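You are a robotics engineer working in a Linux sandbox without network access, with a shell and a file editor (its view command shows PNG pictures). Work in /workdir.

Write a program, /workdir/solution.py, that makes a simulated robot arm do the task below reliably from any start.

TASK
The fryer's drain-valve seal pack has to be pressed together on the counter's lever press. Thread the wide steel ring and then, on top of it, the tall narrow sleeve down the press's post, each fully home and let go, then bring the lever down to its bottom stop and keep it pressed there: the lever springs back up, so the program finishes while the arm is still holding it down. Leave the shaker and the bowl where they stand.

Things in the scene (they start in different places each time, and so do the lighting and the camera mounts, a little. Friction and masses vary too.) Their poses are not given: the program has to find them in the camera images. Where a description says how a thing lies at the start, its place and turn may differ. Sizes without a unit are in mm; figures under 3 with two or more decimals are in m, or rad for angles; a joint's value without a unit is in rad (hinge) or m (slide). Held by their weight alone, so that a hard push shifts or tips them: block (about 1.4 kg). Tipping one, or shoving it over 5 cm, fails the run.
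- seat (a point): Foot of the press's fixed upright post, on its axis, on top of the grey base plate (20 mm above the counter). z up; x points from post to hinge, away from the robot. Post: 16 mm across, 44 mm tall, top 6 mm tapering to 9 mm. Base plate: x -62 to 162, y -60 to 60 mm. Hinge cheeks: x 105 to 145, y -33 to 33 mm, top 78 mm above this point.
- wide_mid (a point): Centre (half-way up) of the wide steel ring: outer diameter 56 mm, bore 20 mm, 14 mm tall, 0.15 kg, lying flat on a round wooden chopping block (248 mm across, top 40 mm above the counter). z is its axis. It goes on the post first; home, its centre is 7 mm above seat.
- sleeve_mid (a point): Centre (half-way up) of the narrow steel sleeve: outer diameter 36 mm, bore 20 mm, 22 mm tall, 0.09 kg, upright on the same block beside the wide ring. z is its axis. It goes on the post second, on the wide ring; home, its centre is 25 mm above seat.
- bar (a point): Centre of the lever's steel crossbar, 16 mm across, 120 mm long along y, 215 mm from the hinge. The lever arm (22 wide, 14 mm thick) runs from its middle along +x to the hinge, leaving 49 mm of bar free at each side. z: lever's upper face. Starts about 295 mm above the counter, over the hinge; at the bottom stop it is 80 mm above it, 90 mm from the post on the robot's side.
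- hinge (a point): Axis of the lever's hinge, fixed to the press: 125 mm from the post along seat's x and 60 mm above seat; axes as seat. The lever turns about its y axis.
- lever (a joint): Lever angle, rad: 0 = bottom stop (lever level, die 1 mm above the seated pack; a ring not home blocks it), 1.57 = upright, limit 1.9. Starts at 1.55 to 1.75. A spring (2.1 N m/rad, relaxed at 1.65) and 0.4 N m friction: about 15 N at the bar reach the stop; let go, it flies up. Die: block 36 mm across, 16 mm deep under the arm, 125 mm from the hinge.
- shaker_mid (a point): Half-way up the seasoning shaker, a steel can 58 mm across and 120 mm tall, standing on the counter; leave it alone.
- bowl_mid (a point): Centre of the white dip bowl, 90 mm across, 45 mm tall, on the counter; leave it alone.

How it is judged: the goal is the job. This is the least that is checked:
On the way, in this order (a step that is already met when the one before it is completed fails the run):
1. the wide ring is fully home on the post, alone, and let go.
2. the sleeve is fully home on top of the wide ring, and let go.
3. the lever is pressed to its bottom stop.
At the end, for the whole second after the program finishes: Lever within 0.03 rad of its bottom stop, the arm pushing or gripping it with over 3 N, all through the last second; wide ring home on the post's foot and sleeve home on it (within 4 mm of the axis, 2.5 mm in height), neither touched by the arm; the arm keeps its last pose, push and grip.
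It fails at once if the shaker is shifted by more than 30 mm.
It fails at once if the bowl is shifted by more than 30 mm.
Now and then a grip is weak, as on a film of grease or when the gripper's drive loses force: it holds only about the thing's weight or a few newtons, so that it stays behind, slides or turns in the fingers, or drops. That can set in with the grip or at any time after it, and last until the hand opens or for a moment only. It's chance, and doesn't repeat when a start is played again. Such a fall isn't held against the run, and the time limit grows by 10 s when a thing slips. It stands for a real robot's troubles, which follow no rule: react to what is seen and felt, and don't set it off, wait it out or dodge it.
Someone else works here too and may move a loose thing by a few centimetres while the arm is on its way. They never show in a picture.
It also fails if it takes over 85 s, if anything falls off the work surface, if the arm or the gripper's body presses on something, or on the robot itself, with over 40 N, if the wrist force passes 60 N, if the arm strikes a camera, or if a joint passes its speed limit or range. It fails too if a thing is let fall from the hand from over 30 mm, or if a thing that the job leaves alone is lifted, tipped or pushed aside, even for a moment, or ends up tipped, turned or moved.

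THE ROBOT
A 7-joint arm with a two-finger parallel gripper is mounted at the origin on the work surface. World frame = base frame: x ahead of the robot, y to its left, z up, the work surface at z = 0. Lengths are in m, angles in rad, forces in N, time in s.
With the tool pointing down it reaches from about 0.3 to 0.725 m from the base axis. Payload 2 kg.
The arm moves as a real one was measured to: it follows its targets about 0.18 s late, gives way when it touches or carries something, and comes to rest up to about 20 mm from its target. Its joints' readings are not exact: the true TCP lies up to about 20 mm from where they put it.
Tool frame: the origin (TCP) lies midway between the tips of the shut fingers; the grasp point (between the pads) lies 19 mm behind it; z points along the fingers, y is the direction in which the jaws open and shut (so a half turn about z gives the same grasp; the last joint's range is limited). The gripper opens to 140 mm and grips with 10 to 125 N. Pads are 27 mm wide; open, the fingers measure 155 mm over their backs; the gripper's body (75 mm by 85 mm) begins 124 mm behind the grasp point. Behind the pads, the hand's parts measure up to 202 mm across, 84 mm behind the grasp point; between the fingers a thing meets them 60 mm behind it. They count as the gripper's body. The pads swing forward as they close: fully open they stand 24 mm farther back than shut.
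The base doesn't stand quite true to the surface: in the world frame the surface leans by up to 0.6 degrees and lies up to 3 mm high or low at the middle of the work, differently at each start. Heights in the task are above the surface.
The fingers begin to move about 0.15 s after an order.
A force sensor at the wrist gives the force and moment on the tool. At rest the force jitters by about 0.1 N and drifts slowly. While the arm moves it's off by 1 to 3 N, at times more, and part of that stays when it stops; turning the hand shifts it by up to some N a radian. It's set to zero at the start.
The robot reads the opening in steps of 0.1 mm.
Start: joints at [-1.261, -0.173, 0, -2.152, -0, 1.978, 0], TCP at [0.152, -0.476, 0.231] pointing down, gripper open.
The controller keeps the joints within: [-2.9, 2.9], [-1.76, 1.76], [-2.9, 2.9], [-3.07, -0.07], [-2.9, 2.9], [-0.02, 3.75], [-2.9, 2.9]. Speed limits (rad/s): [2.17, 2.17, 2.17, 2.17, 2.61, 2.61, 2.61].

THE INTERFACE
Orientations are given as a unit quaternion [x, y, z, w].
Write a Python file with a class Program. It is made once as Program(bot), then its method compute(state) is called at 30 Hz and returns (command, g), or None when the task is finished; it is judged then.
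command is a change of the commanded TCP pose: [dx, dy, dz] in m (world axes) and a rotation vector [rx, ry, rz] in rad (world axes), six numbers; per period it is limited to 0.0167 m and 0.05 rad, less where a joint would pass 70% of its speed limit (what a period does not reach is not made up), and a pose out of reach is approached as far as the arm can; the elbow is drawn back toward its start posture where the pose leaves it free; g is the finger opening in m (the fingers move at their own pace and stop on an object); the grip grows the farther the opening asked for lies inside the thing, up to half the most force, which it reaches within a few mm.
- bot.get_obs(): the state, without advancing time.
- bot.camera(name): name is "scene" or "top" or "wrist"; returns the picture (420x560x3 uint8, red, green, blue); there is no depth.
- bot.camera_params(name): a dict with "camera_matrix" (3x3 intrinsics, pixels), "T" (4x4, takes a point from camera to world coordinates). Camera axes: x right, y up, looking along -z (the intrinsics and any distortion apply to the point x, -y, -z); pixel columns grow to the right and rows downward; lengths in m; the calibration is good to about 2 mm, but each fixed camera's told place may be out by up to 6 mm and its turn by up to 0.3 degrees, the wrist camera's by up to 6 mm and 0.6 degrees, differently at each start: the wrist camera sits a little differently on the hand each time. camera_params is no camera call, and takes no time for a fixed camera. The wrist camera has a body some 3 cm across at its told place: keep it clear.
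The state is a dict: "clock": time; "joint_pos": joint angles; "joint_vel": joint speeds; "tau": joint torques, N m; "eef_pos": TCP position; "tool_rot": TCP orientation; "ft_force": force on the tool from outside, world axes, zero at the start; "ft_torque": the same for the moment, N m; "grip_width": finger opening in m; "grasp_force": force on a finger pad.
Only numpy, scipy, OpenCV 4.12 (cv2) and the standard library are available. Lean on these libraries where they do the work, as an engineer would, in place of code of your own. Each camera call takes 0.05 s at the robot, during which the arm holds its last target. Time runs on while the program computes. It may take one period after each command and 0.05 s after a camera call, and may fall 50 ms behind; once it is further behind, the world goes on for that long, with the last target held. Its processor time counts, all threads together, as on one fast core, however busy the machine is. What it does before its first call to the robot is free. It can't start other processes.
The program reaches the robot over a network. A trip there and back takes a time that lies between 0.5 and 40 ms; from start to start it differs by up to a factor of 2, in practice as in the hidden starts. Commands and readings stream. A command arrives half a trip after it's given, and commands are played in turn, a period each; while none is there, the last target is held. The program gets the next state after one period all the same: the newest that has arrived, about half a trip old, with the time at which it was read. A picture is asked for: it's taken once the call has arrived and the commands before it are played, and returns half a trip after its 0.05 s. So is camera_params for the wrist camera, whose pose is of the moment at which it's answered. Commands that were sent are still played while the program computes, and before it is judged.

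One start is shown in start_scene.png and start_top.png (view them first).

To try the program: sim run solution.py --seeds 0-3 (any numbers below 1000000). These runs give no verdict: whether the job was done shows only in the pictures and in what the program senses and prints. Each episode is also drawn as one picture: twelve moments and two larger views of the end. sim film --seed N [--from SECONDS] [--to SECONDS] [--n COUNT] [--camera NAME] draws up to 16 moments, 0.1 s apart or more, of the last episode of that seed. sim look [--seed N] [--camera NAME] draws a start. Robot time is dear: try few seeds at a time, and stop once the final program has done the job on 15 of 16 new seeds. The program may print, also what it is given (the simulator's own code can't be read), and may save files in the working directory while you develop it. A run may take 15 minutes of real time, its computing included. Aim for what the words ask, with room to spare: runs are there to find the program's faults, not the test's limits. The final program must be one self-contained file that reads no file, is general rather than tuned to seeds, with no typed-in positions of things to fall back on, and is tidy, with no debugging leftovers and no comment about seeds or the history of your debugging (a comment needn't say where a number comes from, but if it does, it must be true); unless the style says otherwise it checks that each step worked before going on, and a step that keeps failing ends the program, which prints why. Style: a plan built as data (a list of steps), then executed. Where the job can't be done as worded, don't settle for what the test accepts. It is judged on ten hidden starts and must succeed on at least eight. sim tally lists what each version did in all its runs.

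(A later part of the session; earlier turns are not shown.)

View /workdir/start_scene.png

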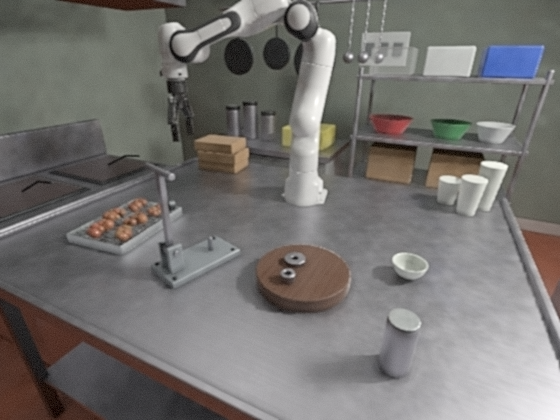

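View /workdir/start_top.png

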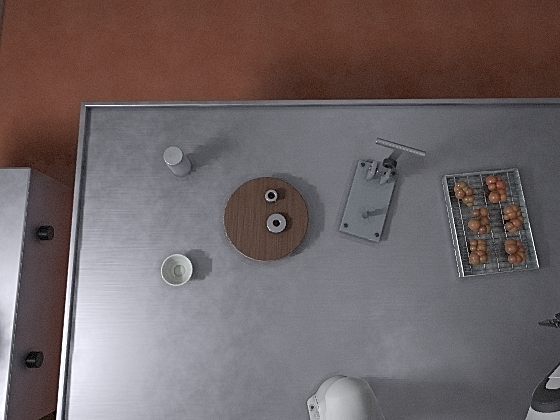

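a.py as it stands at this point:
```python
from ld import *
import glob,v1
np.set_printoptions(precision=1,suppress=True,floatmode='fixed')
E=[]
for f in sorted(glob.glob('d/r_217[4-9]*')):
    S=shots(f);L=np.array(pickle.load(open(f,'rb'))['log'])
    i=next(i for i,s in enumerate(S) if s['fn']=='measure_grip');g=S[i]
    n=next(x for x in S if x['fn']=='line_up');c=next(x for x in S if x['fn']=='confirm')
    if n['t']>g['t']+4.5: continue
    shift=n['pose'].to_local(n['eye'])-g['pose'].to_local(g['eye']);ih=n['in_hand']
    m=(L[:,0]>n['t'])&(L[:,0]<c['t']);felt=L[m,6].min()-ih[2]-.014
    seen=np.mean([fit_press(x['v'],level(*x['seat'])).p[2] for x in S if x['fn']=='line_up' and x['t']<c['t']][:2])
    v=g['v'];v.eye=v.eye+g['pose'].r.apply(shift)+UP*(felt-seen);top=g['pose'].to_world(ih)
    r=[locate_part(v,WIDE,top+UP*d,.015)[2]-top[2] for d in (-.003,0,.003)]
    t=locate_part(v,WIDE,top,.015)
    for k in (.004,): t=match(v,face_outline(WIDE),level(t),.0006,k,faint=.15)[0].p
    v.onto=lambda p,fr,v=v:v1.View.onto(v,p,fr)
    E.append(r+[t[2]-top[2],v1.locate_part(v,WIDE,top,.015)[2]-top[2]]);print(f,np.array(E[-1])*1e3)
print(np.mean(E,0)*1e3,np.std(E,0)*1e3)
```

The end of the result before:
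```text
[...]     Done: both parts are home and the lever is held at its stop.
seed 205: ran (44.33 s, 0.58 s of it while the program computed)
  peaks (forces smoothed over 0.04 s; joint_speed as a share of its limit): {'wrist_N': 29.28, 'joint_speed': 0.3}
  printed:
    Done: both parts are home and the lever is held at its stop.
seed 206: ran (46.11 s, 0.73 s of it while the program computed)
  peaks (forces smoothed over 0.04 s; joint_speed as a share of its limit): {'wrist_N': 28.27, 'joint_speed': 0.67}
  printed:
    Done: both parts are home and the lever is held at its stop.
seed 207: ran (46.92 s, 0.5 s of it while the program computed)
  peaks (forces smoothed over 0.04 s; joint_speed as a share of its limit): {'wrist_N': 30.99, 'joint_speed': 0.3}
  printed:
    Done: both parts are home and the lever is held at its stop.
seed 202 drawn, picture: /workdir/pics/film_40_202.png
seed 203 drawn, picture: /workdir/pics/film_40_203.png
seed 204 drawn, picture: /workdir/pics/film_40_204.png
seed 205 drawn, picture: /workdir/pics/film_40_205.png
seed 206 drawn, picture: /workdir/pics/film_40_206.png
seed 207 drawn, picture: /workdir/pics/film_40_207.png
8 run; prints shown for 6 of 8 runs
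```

```bash
cd /workdir; sim run solution.py --seeds 208-218 | grep -v drawn
```

```text
seed 208: refused: no start without overlap in 40 draws; the last: block (block_c0) and sleeve (sleeve_c0) overlap by 62.0 mm
seed 209: ran (43.98 s, 0.47 s of it while the program computed)
  peaks (forces smoothed over 0.04 s; joint_speed as a share of its limit): {'wrist_N': 27.28, 'joint_speed': 0.34}
  printed:
    Done: both parts are home and the lever is held at its stop.
seed 210: refused: no start without overlap in 40 draws; the last: block (block_c0) and sleeve (sleeve_c2) overlap by 62.0 mm
seed 211: refused: no start without overlap in 40 draws; the last: block (block_c0) and sleeve (sleeve_c1) overlap by 24.9 mm
seed 212: refused: no start without overlap in 40 draws; the last: block (block_c0) and sleeve (sleeve_c4) overlap by 62.0 mm
seed 213: ran (46.3 s, 0.34 s of it while the program computed)
  peaks (forces smoothed over 0.04 s; joint_speed as a share of its limit): {'wrist_N': 27.89, 'joint_speed': 0.32}
  printed:
    Done: both parts are home and the lever is held at its stop.
seed 214: ran (45.23 s, 0.63 s of it while the program computed)
  peaks (forces smoothed over 0.04 s; joint_speed as a share of its limit): {'wrist_N': 27.77, 'joint_speed': 0.32}
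  printed:
    Done: both parts are home and the lever is held at its stop.
seed 215: ran (46.11 s, 0.51 s of it while the program computed)
  peaks (forces smoothed over 0.04 s; joint_speed as a share of its limit): {'wrist_N': 27.47, 'joint_speed': 0.31}
  printed:
    Done: both parts are home and the lever is held at its stop.
seed 216: refused: no start without overlap in 40 draws; the last: block (block_c0) and sleeve (sleeve_c0) overlap by 62.0 mm
seed 217: ran (44.57 s, 0.58 s of it while the program computed)
  peaks (forces smoothed over 0.04 s; joint_speed as a share of its limit): {'wrist_N': 28.25, 'joint_speed': 0.31}
  printed:
    Done: both parts are home and the lever is held at its stop.
seed 218: ran (44.62 s, 0.67 s of it while the program computed)
  peaks (forces smoothed over 0.04 s; joint_speed as a share of its limit): {'wrist_N': 29.02, 'joint_speed': 0.36}
  printed:
    Done: both parts are home and the lever is held at its stop.
11 run; prints shown for 6 of 11 runs
```

```bash
cd /workdir; sim run solution.py --seeds 219-222 | grep -v drawn; ls pics/film_4*
```

```text
seed 219: ran (43.61 s, 0.45 s of it while the program computed)
  peaks (forces smoothed over 0.04 s; joint_speed as a share of its limit): {'wrist_N': 27.1, 'joint_speed': 0.33}
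  printed:
    Done: both parts are home and the lever is held at its stop.
seed 220: ran (45.69 s, 0.83 s of it while the program computed)
  peaks (forces smoothed over 0.04 s; joint_speed as a share of its limit): {'wrist_N': 26.86, 'joint_speed': 0.31}
  printed:
    Done: both parts are home and the lever is held at its stop.
seed 221: ran (45.85 s, 0.55 s of it while the program computed)
  peaks (forces smoothed over 0.04 s; joint_speed as a share of its limit): {'wrist_N': 28.15, 'joint_speed': 0.31}
  printed:
    Done: both parts are home and the lever is held at its stop.
seed 222: ran (44.22 s, 0.66 s of it while the program computed)
  peaks (forces smoothed over 0.04 s; joint_speed as a share of its limit): {'wrist_N': 27.58, 'joint_speed': 0.31}
  printed:
    Done: both parts are home and the lever is held at its stop.
4 run
pics/film_40_202.png
pics/film_40_203.png
pics/film_40_204.png
pics/film_40_205.png
pics/film_40_206.png
pics/film_40_207.png
```

```bash
cd /workdir; ls pics | grep -E 'film_.*_2[0-2][0-9]\.png' | tr '\n' ' '; cat > a.py <<'E'
import glob,cv2,numpy as np
F=sorted(glob.glob('pics/film_*_2[0-2][0-9].png'),key=lambda f:f[-7:]);T=[]
for f in F:
    im=cv2.imread(f);a=cv2.resize(im[0:225,0:300][70:215,40:270],(345,218));b=cv2.resize(im[450:675,900:1200][70:215,40:270],(345,218));w=cv2.resize(im[800:1060,180:470],(243,218))
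    t=np.hstack([a,b,w]);cv2.putText(t,f[-7:-4],(5,20),0,.7,(0,255,255),2);T.append(t)
T+=[T[0]*0]*(len(T)%2)
cv2.imwrite('m.png',np.vstack([np.hstack(T[i:i+2]) for i in range(0,len(T),2)]))
E
python a.py; sim film --seed 202 --from 9.5 --to 19 --n 12 --camera scene; sim tally solution.py
```

View /workdir/m.png

```text
film_40_202.png film_40_203.png film_40_204.png film_40_205.png film_40_206.png film_40_207.png film_51_209.png film_51_213.png film_51_214.png film_51_215.png film_51_217.png film_51_218.png film_55_219.png film_55_220.png film_55_221.png film_55_222.png picture: /workdir/pics/part_1_202.png
version 1, probe0.py: 2 runs, on seeds 0-1; peak wrist force 0 N, highest fall 0 mm, largest shift of a thing to be left alone 0 mm
version 2, probe1.py: 1 runs, on seeds 0; peak wrist force 18 N, highest fall 0 mm, largest shift of a thing to be left alone 0 mm
version 3, probe0.py: 12 runs, on seeds 2-13; peak wrist force 0 N, highest fall 0 mm, largest shift of a thing to be left alone 0 mm
version 4, dev.py: 2 runs, on seeds 0-1; peak wrist force 10 N, highest fall 0 mm, largest shift of a thing to be left alone 0 mm
version 5, dev.py: 1 runs, on seeds 0; peak wrist force 11 N, highest fall 0 mm, largest shift of a thing to be left alone 0 mm
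version 6, dev.py: 1 runs, on seeds 0; peak wrist force 25 N, highest fall 0 mm, largest shift of a thing to be left alone 0 mm
version 7, dev.py: 6 runs, on seeds 1-6; peak wrist force 31 N, highest fall 0 mm, largest shift of a thing to be left alone 0 mm
version 8, dev.py: 3 runs, on seeds 7-9; peak wrist force 27 N, highest fall 36 mm, largest shift of a thing to be left alone 0 mm
version 9, dev.py: 4 runs, on seeds 10-13; peak wrist force 28 N, highest fall 0 mm, largest shift of a thing to be left alone 0 mm
version 10, solution.py as it stands: 16 runs, on seeds 202-207,209,213-215,217-222; peak wrist force 31 N, highest fall 5 mm, largest shift of a thing to be left alone 0 mm
```

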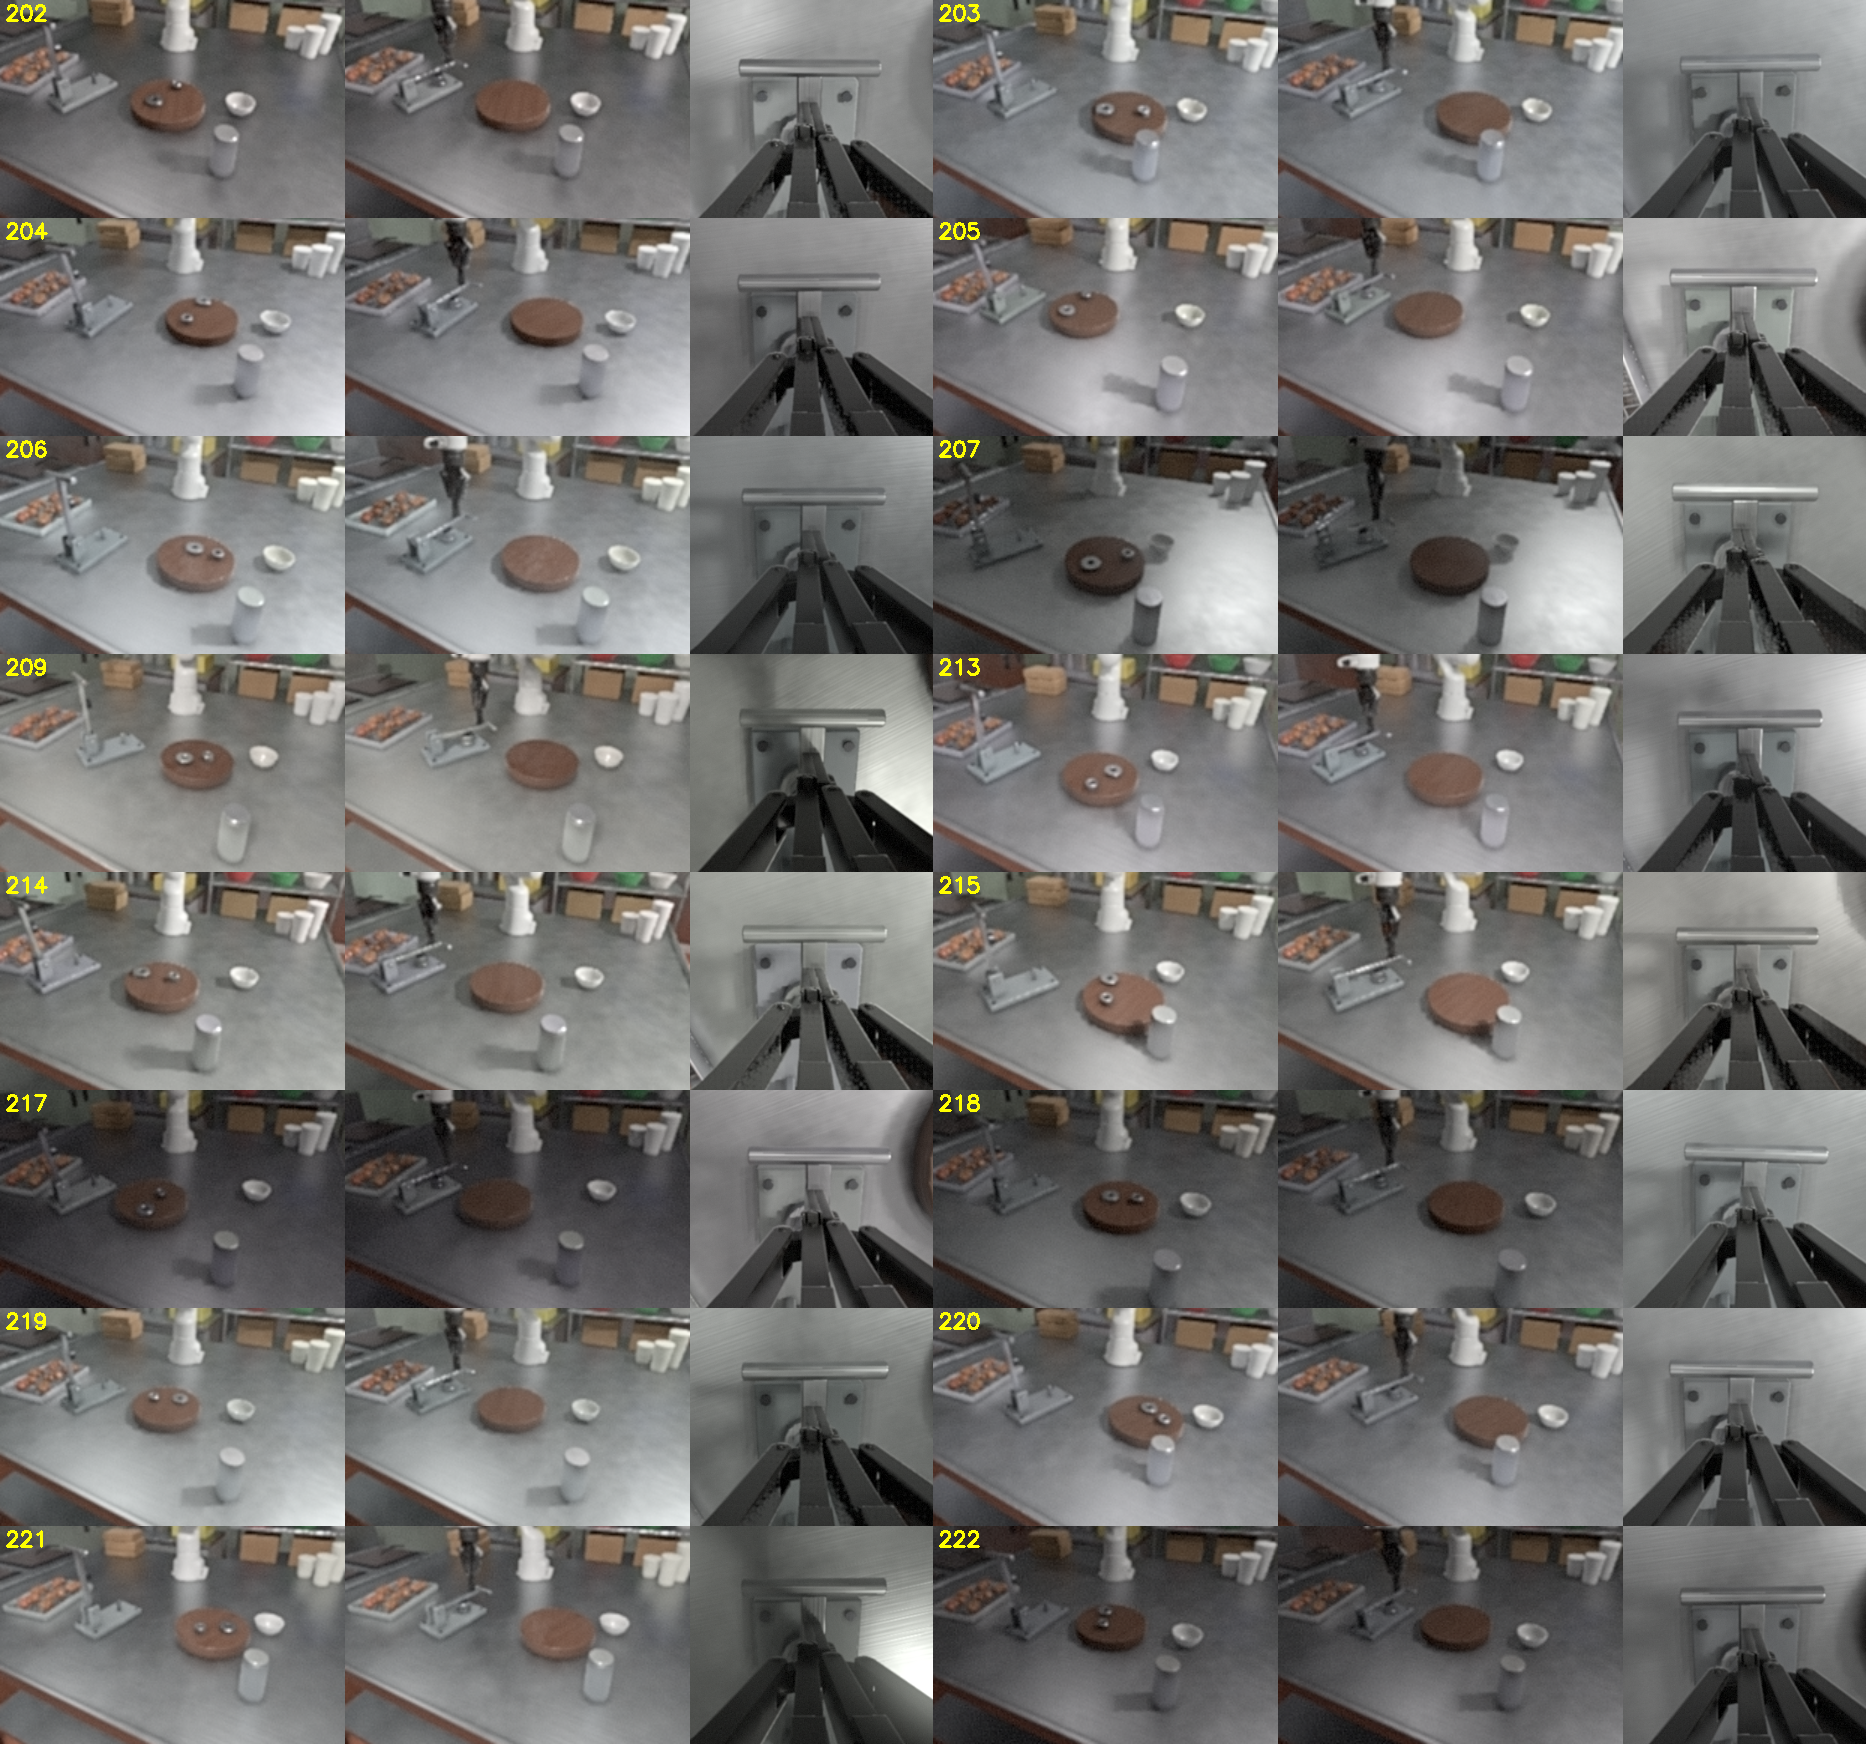

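View /workdir/pics/part_1_202.png

```bash
cd /workdir; sed -n '1,/^class Arm/p' solution.py; python - <<'E'
import re
s=open('/workdir/solution.py').read()
print([n for n in set(re.findall(r'^(?:\s*def )(\w+)|^([A-Z_]+) =',s,re.M)) for n in n if n and len(re.findall(r'\b'+n+r'\b',s))<2], max(map(len,s.split('\n'))))
E
```

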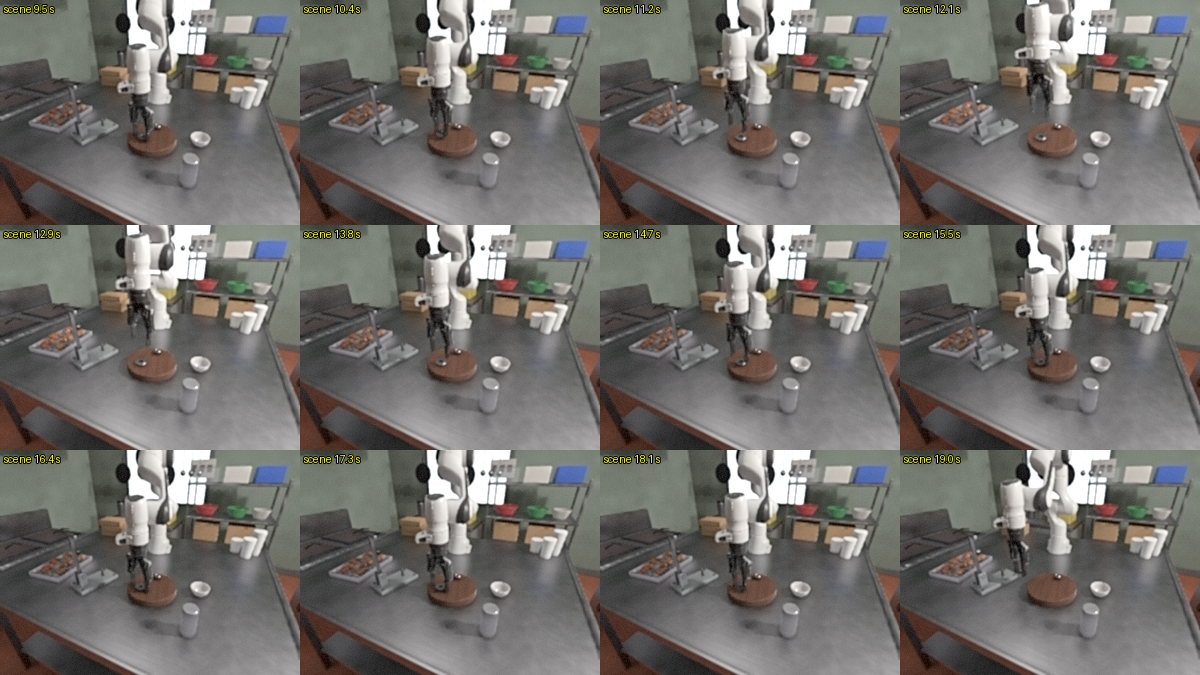

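```text
"""Thread a ring and a sleeve onto the post of a lever press, then hold the lever down.

The job is the list PLAN at the end of this file. Each step is a generator that
yields one command per control period and raises StepFailed if its check fails.
The overhead camera gives the rough layout; whatever the hand touches is measured
again from close by with the wrist camera, which cancels the arm's own errors.
Lengths are in m, angles in rad, forces in N.
"""
import itertools
from collections import Counter, deque, namedtuple

import cv2
import numpy as np
from scipy import ndimage
from scipy.spatial.distance import cdist
from scipy.spatial.transform import Rotation, Slerp

# ------------------------------------------------------------------ the things

# home: height of the underside above the seat once threaded.
# tip_gap: how far above the underside the fingertips end when gripping.
Part = namedtuple("Part", "name radius height home tip_gap")
WIDE = Part("wide ring", 0.028, 0.014, 0.0, 0.002)
SLEEVE = Part("sleeve", 0.018, 0.022, 0.014, 0.004)
BORE_RADIUS = 0.010

Round = namedtuple("Round", "name radius top")
BLOCK = Round("block", 0.124, 0.040)
SHAKER = Round("shaker", 0.029, 0.120)
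BOWL = Round("bowl", 0.045, 0.045)

# The press, in the seat's frame. Screws and chamfers were measured in camera pictures.
PLATE_TOP = 0.020
PLATE_CORNERS = np.array([[-0.062, -0.06, 0], [-0.062, 0.06, 0], [0.162, 0.06, 0], [0.162, -0.06, 0]])
SCREWS = np.array([[-0.045, -0.0472, 0.003], [-0.045, 0.0472, 0.003],
                   [0.150, -0.0472, 0.003], [0.150, 0.0472, 0.003]])
SCREW_RADIUS = 0.006
# Where the two edges of the chamfer show, outward from the right, near and left side.
PLATE_CHAMFERS = ((-0.002, 0.0003), (-0.0012, 0.0014), (-0.0023, 0.0005))
POST_RADIUS, POST_HEIGHT = 0.008, 0.044
HINGE = np.array([0.125, 0.0, 0.060])
LEVER_HALF_THICKNESS = 0.007
BAR_RADIUS_ARM = 0.215

# ------------------------------------------------------------------- the robot

DT = 1 / 30
LAG_PERIODS = 7
TIGHT, LOOSE = 0.0006, np.inf       # slack of the position loop along an axis
SIDEWAYS_ONLY = (TIGHT, TIGHT, LOOSE)
FULLY_OPEN = 0.140
PAD_HALF_WIDTH = 0.0135
FINGER_LINK = 0.100                 # link length that gives the pads' stated 24 mm swing
WORK_AREA = ((0.18, -0.36), (0.88, 0.66))
UP = np.array([0.0, 0.0, 1.0])

TRAVEL_HEIGHT = 0.17                # fingertips clear of the shaker
JAW_MARGIN = 0.026                  # opening beyond a part's diameter when reaching for it
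SQUEEZE = 0.016                     # opening asked for inside a gripped part
FINGER_FLEX = 0.010                 # most that the opening reads inside a gripped part
PUSH_RADIUS = 0.190                 # where the fingertips bear on the lever, from the hinge
REACH_TILT = 0.44                   # outward lean of the tool that reaches behind the lever
HOLD_FORCE = 29.0
BUMP_FORCE = 25.0                   # ends a move that should have been free
MAX_TRIES = 4


class StepFailed(Exception):
    """A step's check did not pass; the message says why."""


class Pose:
    """A rigid frame: origin p, rotation r."""

    def __init__(self, p, r):
        self.p, self.r = np.array(p, float), r

    def to_world(self, local):
        return self.p + self.r.apply(local)

    def to_local(self, world):
        return self.r.inv().apply(world - self.p)

    @property
    def yaw(self):
        x = self.r.apply([1, 0, 0])
        return np.arctan2(x[1], x[0])


def level(p, yaw=0.0):
    return Pose(p, Rotation.from_euler("z", yaw))


def pointing_down(yaw, lean=0.0):
    """Tool orientation with its x axis toward yaw and the fingers leaning out that way."""
    return Rotation.from_euler("ZYX", [yaw, -lean, np.pi])


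def tip_setback(opening):
    """How far the fingertips stand behind the TCP at this opening."""
    shut = -0.049
    return FINGER_LINK * (np.sqrt(1 - shut ** 2) - np.sqrt(1 - (shut + opening / 2 / FINGER_LINK) ** 2))


def spokes(count):
    angle = np.linspace(0, 2 * np.pi, count, endpoint=False)
    return np.stack([np.cos(angle), np.sin(angle), np.zeros(count)], -1)


# Points on a thing's edges, in its own frame, and the level direction across each edge.
Outline = namedtuple("Outline", "points normals")


def join(*outlines):
    return Outline(*map(np.vstack, zip(*outlines)))


def circle(centre, radius, count, facing=None):
    """A level circle, or just the third of it that faces one way along x."""
    normals = spokes(count)
    if facing:
        normals = normals[normals[:, 0] * facing > 0.49]
    return Outline(centre + radius * normals, normals)


def line(start, end, count):
    across = np.cross(UP, end - start)
    return Outline(np.linspace(start, end, count + 2)[1:-1], np.tile(across / np.linalg.norm(across), (count, 1)))


def face_outline(part):
    return join(circle(0, BORE_RADIUS, 24), circle(0, part.radius, 48))


def held_outline(part):
    """The top face and those lower edges that the wrist camera sees of a part in the hand."""
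    underside = -UP * part.height
    return join(face_outline(part), circle(underside, BORE_RADIUS, 48, facing=1),
                circle(underside, part.radius, 36, facing=-1))


def plate_sides(count):
    return [line(PLATE_CORNERS[i - 1], PLATE_CORNERS[i], count) for i in range(4)]


PLATE = join(*plate_sides(24))
PRESS = join(*(Outline(side.points + offset * side.normals, side.normals)
               for side, offsets in zip(plate_sides(14), PLATE_CHAMFERS) for offset in offsets),
             *(circle(screw, SCREW_RADIUS, 40 if screw[0] < 0 else 12) for screw in SCREWS))


# ---------------------------------------------------------------------- vision

class View:
    """A picture with its camera's geometry."""

    def __init__(self, picture, matrix, camera_to_world):
        self.grey = cv2.cvtColor(picture, cv2.COLOR_RGB2GRAY).astype(np.float32)
        self.focal = np.array([matrix[0][0], -matrix[1][1]])
        self.middle = np.array([matrix[0][2], matrix[1][2]])
        self.axes, self.eye = camera_to_world[:3, :3], camera_to_world[:3, 3]

    def project(self, points):
        local = (points - self.eye) @ self.axes
        return self.middle + self.focal * local[..., :2] / -local[..., 2:]

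    def sample(self, points):
        """Brightness at a 2-D array of world points."""
        pixels = self.project(points).astype(np.float32)
        grey = cv2.remap(self.grey, pixels, None, cv2.INTER_CUBIC, borderMode=cv2.BORDER_REPLICATE)
        return np.maximum(grey, 0)

    def at_height(self, points, height):
        """Slide points along their sight lines to the given height."""
        rays = points - self.eye
        return self.eye + rays * (height - self.eye[2]) / rays[..., 2:]

    def edge_votes(self, points, normals, offsets, blur, faint):
        """For each point, how near an edge lies to each offset along its normal, from 0 to 1.

        Edges above the contrast `faint` count almost alike, so shape decides and not lighting."""
        step = offsets[1] - offsets[0]
        across, along = points[:, None] + normals[:, None] * offsets[:, None], np.cross(UP, normals)[:, None]
        grey = np.mean([self.sample(across + along * aside) for aside in (-0.0007, 0, 0.0007)], axis=0)
        slope = ndimage.gaussian_filter1d(grey, 0.0005 / step, order=1, mode="nearest") * 0.001 / step
        contrast = (np.abs(slope) / (grey + 30)) ** 2
        votes = contrast / (contrast + faint ** 2) * (contrast == ndimage.maximum_filter1d(contrast, 5))
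        bell = np.exp(-0.5 * (np.arange(-12, 13) * step / blur) ** 2)
        return np.max(np.lib.stride_tricks.sliding_window_view(np.pad(votes, ((0, 0), (12, 12))), 25, 1) * bell, -1)


class Overlay:
    """A level patch of a view, resampled to true scale, as log brightness."""

    def __init__(self, view, area, height, step):
        (x0, y0), (x1, y1) = area
        x, y = np.meshgrid(np.arange(x0, x1, step), np.arange(y0, y1, step), indexing="ij")
        self.points = np.stack([x, y, np.full_like(x, height)], -1)
        self.step = step
        self.image = cv2.GaussianBlur(np.log(view.sample(self.points) + 15), (0, 0), 0.8)
        along_x, along_y = np.gradient(self.image, step)
        slope = along_x + 1j * along_y
        # Edges as complex numbers of size under 1; doubling the angle forgets which side is dark.
        self.edges = slope / (np.abs(slope) + 8.0)
        self.unsigned_edges = np.abs(self.edges) * np.exp(2j * np.angle(self.edges))

    def at(self, field, points):
        index = (points[..., :2] - self.points[0, 0, :2]) / self.step
        return ndimage.map_coordinates(field, np.moveaxis(index, -1, 0), order=1)

    def circles(self, radius, dark_inside=False):
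        """How well an edge of this radius surrounds each point, from -1 to 1."""
        reach = int(radius / self.step) + 4
        x, y = np.mgrid[-reach:reach + 1, -reach:reach + 1]
        weight = np.exp(-0.5 * (np.hypot(x, y) - radius / self.step) ** 2)
        field, order = (self.edges, 1) if dark_inside else (self.unsigned_edges, 2)
        kernel = weight / weight.sum() * np.exp(1j * order * np.arctan2(y, x))
        return sum(cv2.filter2D(piece(field).astype(np.float32), -1, piece(kernel).astype(np.float32))
                   for piece in (np.real, np.imag))

    def spots(self, radius):
        """How much darker each point is than the darkest part of its surroundings."""
        reach = int(round(radius / self.step))
        x, y = np.mgrid[-reach:reach + 1, -reach:reach + 1]
        smooth = cv2.GaussianBlur(self.image, (0, 0), 0.001 / self.step)
        return cv2.erode(smooth, (np.abs(np.hypot(x, y) - reach) <= 0.5).astype(np.uint8)) - smooth

    def peaks(self, score, least, most):
        """Up to `most` local maxima that score over `least`, best first."""
        found = (score == cv2.dilate(score, np.ones((7, 7), np.uint8))) & (score > least)
        return self.points[found][np.argsort(-score[found])[:most]]


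def around(point, reach):
    return point[:2] - reach, point[:2] + reach


def find_rounds(view):
    """Centres of the tops of the block, the bowl and the shaker in the overhead view."""
    found = {}
    for thing in (BLOCK, BOWL, SHAKER):
        overlay = Overlay(view, WORK_AREA, thing.top, 0.002)
        for centre in overlay.peaks(overlay.circles(thing.radius), 0.15, 12):
            if all(np.linalg.norm(view.project(centre) - view.project(c))
                   > np.linalg.norm(view.project(c + [other.radius, 0, 0]) - view.project(c))
                   for other, c in found.items()):
                found[thing] = centre
                break
        else:
            raise StepFailed(f"the {thing.name} is not in the overhead picture")
    return found


def part_likeness(overlay, part):
    """How much each point looks like a dark bore inside a rim of the part's size, from 0 to 1."""
    bore, rim = overlay.circles(BORE_RADIUS, dark_inside=True), overlay.circles(part.radius)
    return np.sqrt(np.maximum(bore, 0) * np.maximum(rim, 0))


def find_press(view, area, height):
    """Rough pose of the seat: the pair of dark spots that best explains the whole plate."""
    overlay = Overlay(view, area, height, 0.002)
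    spots = overlay.spots(0.010)
    alignment = ndimage.gaussian_filter(overlay.unsigned_edges, 1)
    near_spot = np.clip(cv2.dilate(spots, np.ones((5, 5), np.uint8)), 0, 0.2)
    best, best_score = None, 0.5
    for right, left in itertools.permutations(overlay.peaks(spots, 0.06, 60), 2):
        scale = np.linalg.norm(left - right) / np.linalg.norm(SCREWS[1] - SCREWS[0])
        ahead = np.cross(left - right, UP)
        if abs(scale - 1) > 0.08 or ahead @ right <= 0:
            continue
        seat = level((left + right) / 2, np.arctan2(ahead[1], ahead[0]))
        seat.p = seat.to_world([-SCREWS[0, 0] * scale, 0, 0])
        facing = seat.r.apply(PLATE.normals) @ [1, 1j, 0]
        edges = overlay.at(alignment, seat.to_world(PLATE.points * scale)) / facing ** 2
        score = 2 * edges.real.mean() + overlay.at(near_spot, seat.to_world(SCREWS * scale)).mean() / 0.2
        if score > best_score:
            best, best_score = seat, score
            best.p = view.eye + (seat.p - view.eye) / scale
    if best is None:
        raise StepFailed("the press is not in the picture")
    return best


def match(view, outline, guess, shift, depth=0.0, turn=0.0, tilt=0.0, faint=0.025):
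    """The pose near guess at which most of the outline lies on edges, and that share.

    A coarse-to-fine grid search. The limits are for a level shift, a slide along
    the sight line, a turn about z and a tilt about y."""
    offsets = np.arange(-0.012, 0.0121, 0.00025)
    sight = (guess.p - view.eye) / np.linalg.norm(guess.p - view.eye)
    limits = np.array([shift, shift, depth, turn, tilt])

    def pose(v):
        return Pose(guess.p + [v[0], v[1], 0] + sight * v[2], guess.r * Rotation.from_euler("ZY", v[3:]))

    best = np.zeros(5)
    for zoom, blur in ((1, 0.0008), (0.4, 0.0005), (0.12, 0.0005)):
        points, normals = pose(best).to_world(outline.points), guess.r.apply(outline.normals)
        votes = view.edge_votes(points, normals, offsets, blur, faint)
        grids = [np.unique(np.clip(centre + zoom * limit * np.linspace(-1, 1, 7), -limit, limit))
                 for centre, limit in zip(best, limits)]
        index = np.full(len(points), len(offsets) / 2)
        for axis, grid in enumerate(grids):                 # small moves add up on each edge point
            moved = np.array([pose(np.where(np.arange(5) == axis, value, best)).to_world(outline.points)
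                              for value in grid])
            across = np.sum((view.at_height(moved, points[:, 2:]) - points) * normals, -1)
            index = index[..., None, :] + across / (offsets[1] - offsets[0])
        score = votes[np.arange(len(points)), np.clip(index.astype(int), 0, len(offsets) - 1)].mean(-1)
        best = np.array([grid[i] for grid, i in zip(grids, np.unravel_index(score.argmax(), score.shape))])
    return pose(best), score.max()


def fit_press(view, guess):
    """Pose of the seat near guess: first by the dark screw heads, then by the whole outline."""
    overlay = Overlay(view, around(guess.to_world([0.05, 0, 0]), 0.14), guess.p[2], 0.0015)
    spots = np.clip(overlay.spots(0.010), 0, 0.3)
    shifts = 0.001 * np.mgrid[-14:15, -14:15, 0:1].reshape(3, -1).T
    darkness = overlay.at(spots, guess.to_world(SCREWS) + shifts[:, None]) @ np.where(SCREWS[:, 0] < 0, 1, 0.3)
    start = Pose(guess.p + shifts[np.argmax(darkness - 3 * np.linalg.norm(shifts, axis=1))], guess.r)
    seat, share = match(view, PRESS, start, shift=0.0036, depth=0.012, turn=0.036)
    if share < 0.3:
        raise StepFailed("the press's plate is not where it should be in the picture")
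    return seat


def locate_part(view, part, near, reach):
    """Centre of the part's top face within reach of near, or None."""
    overlay = Overlay(view, around(near, reach + part.radius), near[2], 0.0015)
    likeness = part_likeness(overlay, part)
    best, best_score = None, 0.27
    for centre in overlay.peaks(likeness, 0.4, 3):
        face, share = match(view, face_outline(part), level(centre), shift=0.0024, depth=0.036, faint=0.05)
        score = share * overlay.at(likeness, centre[None])[0]
        if score > best_score:
            best, best_score = face.p, score
    return best


# ---------------------------------------------------------------------- motion

class Arm:
['compute'] 116
```

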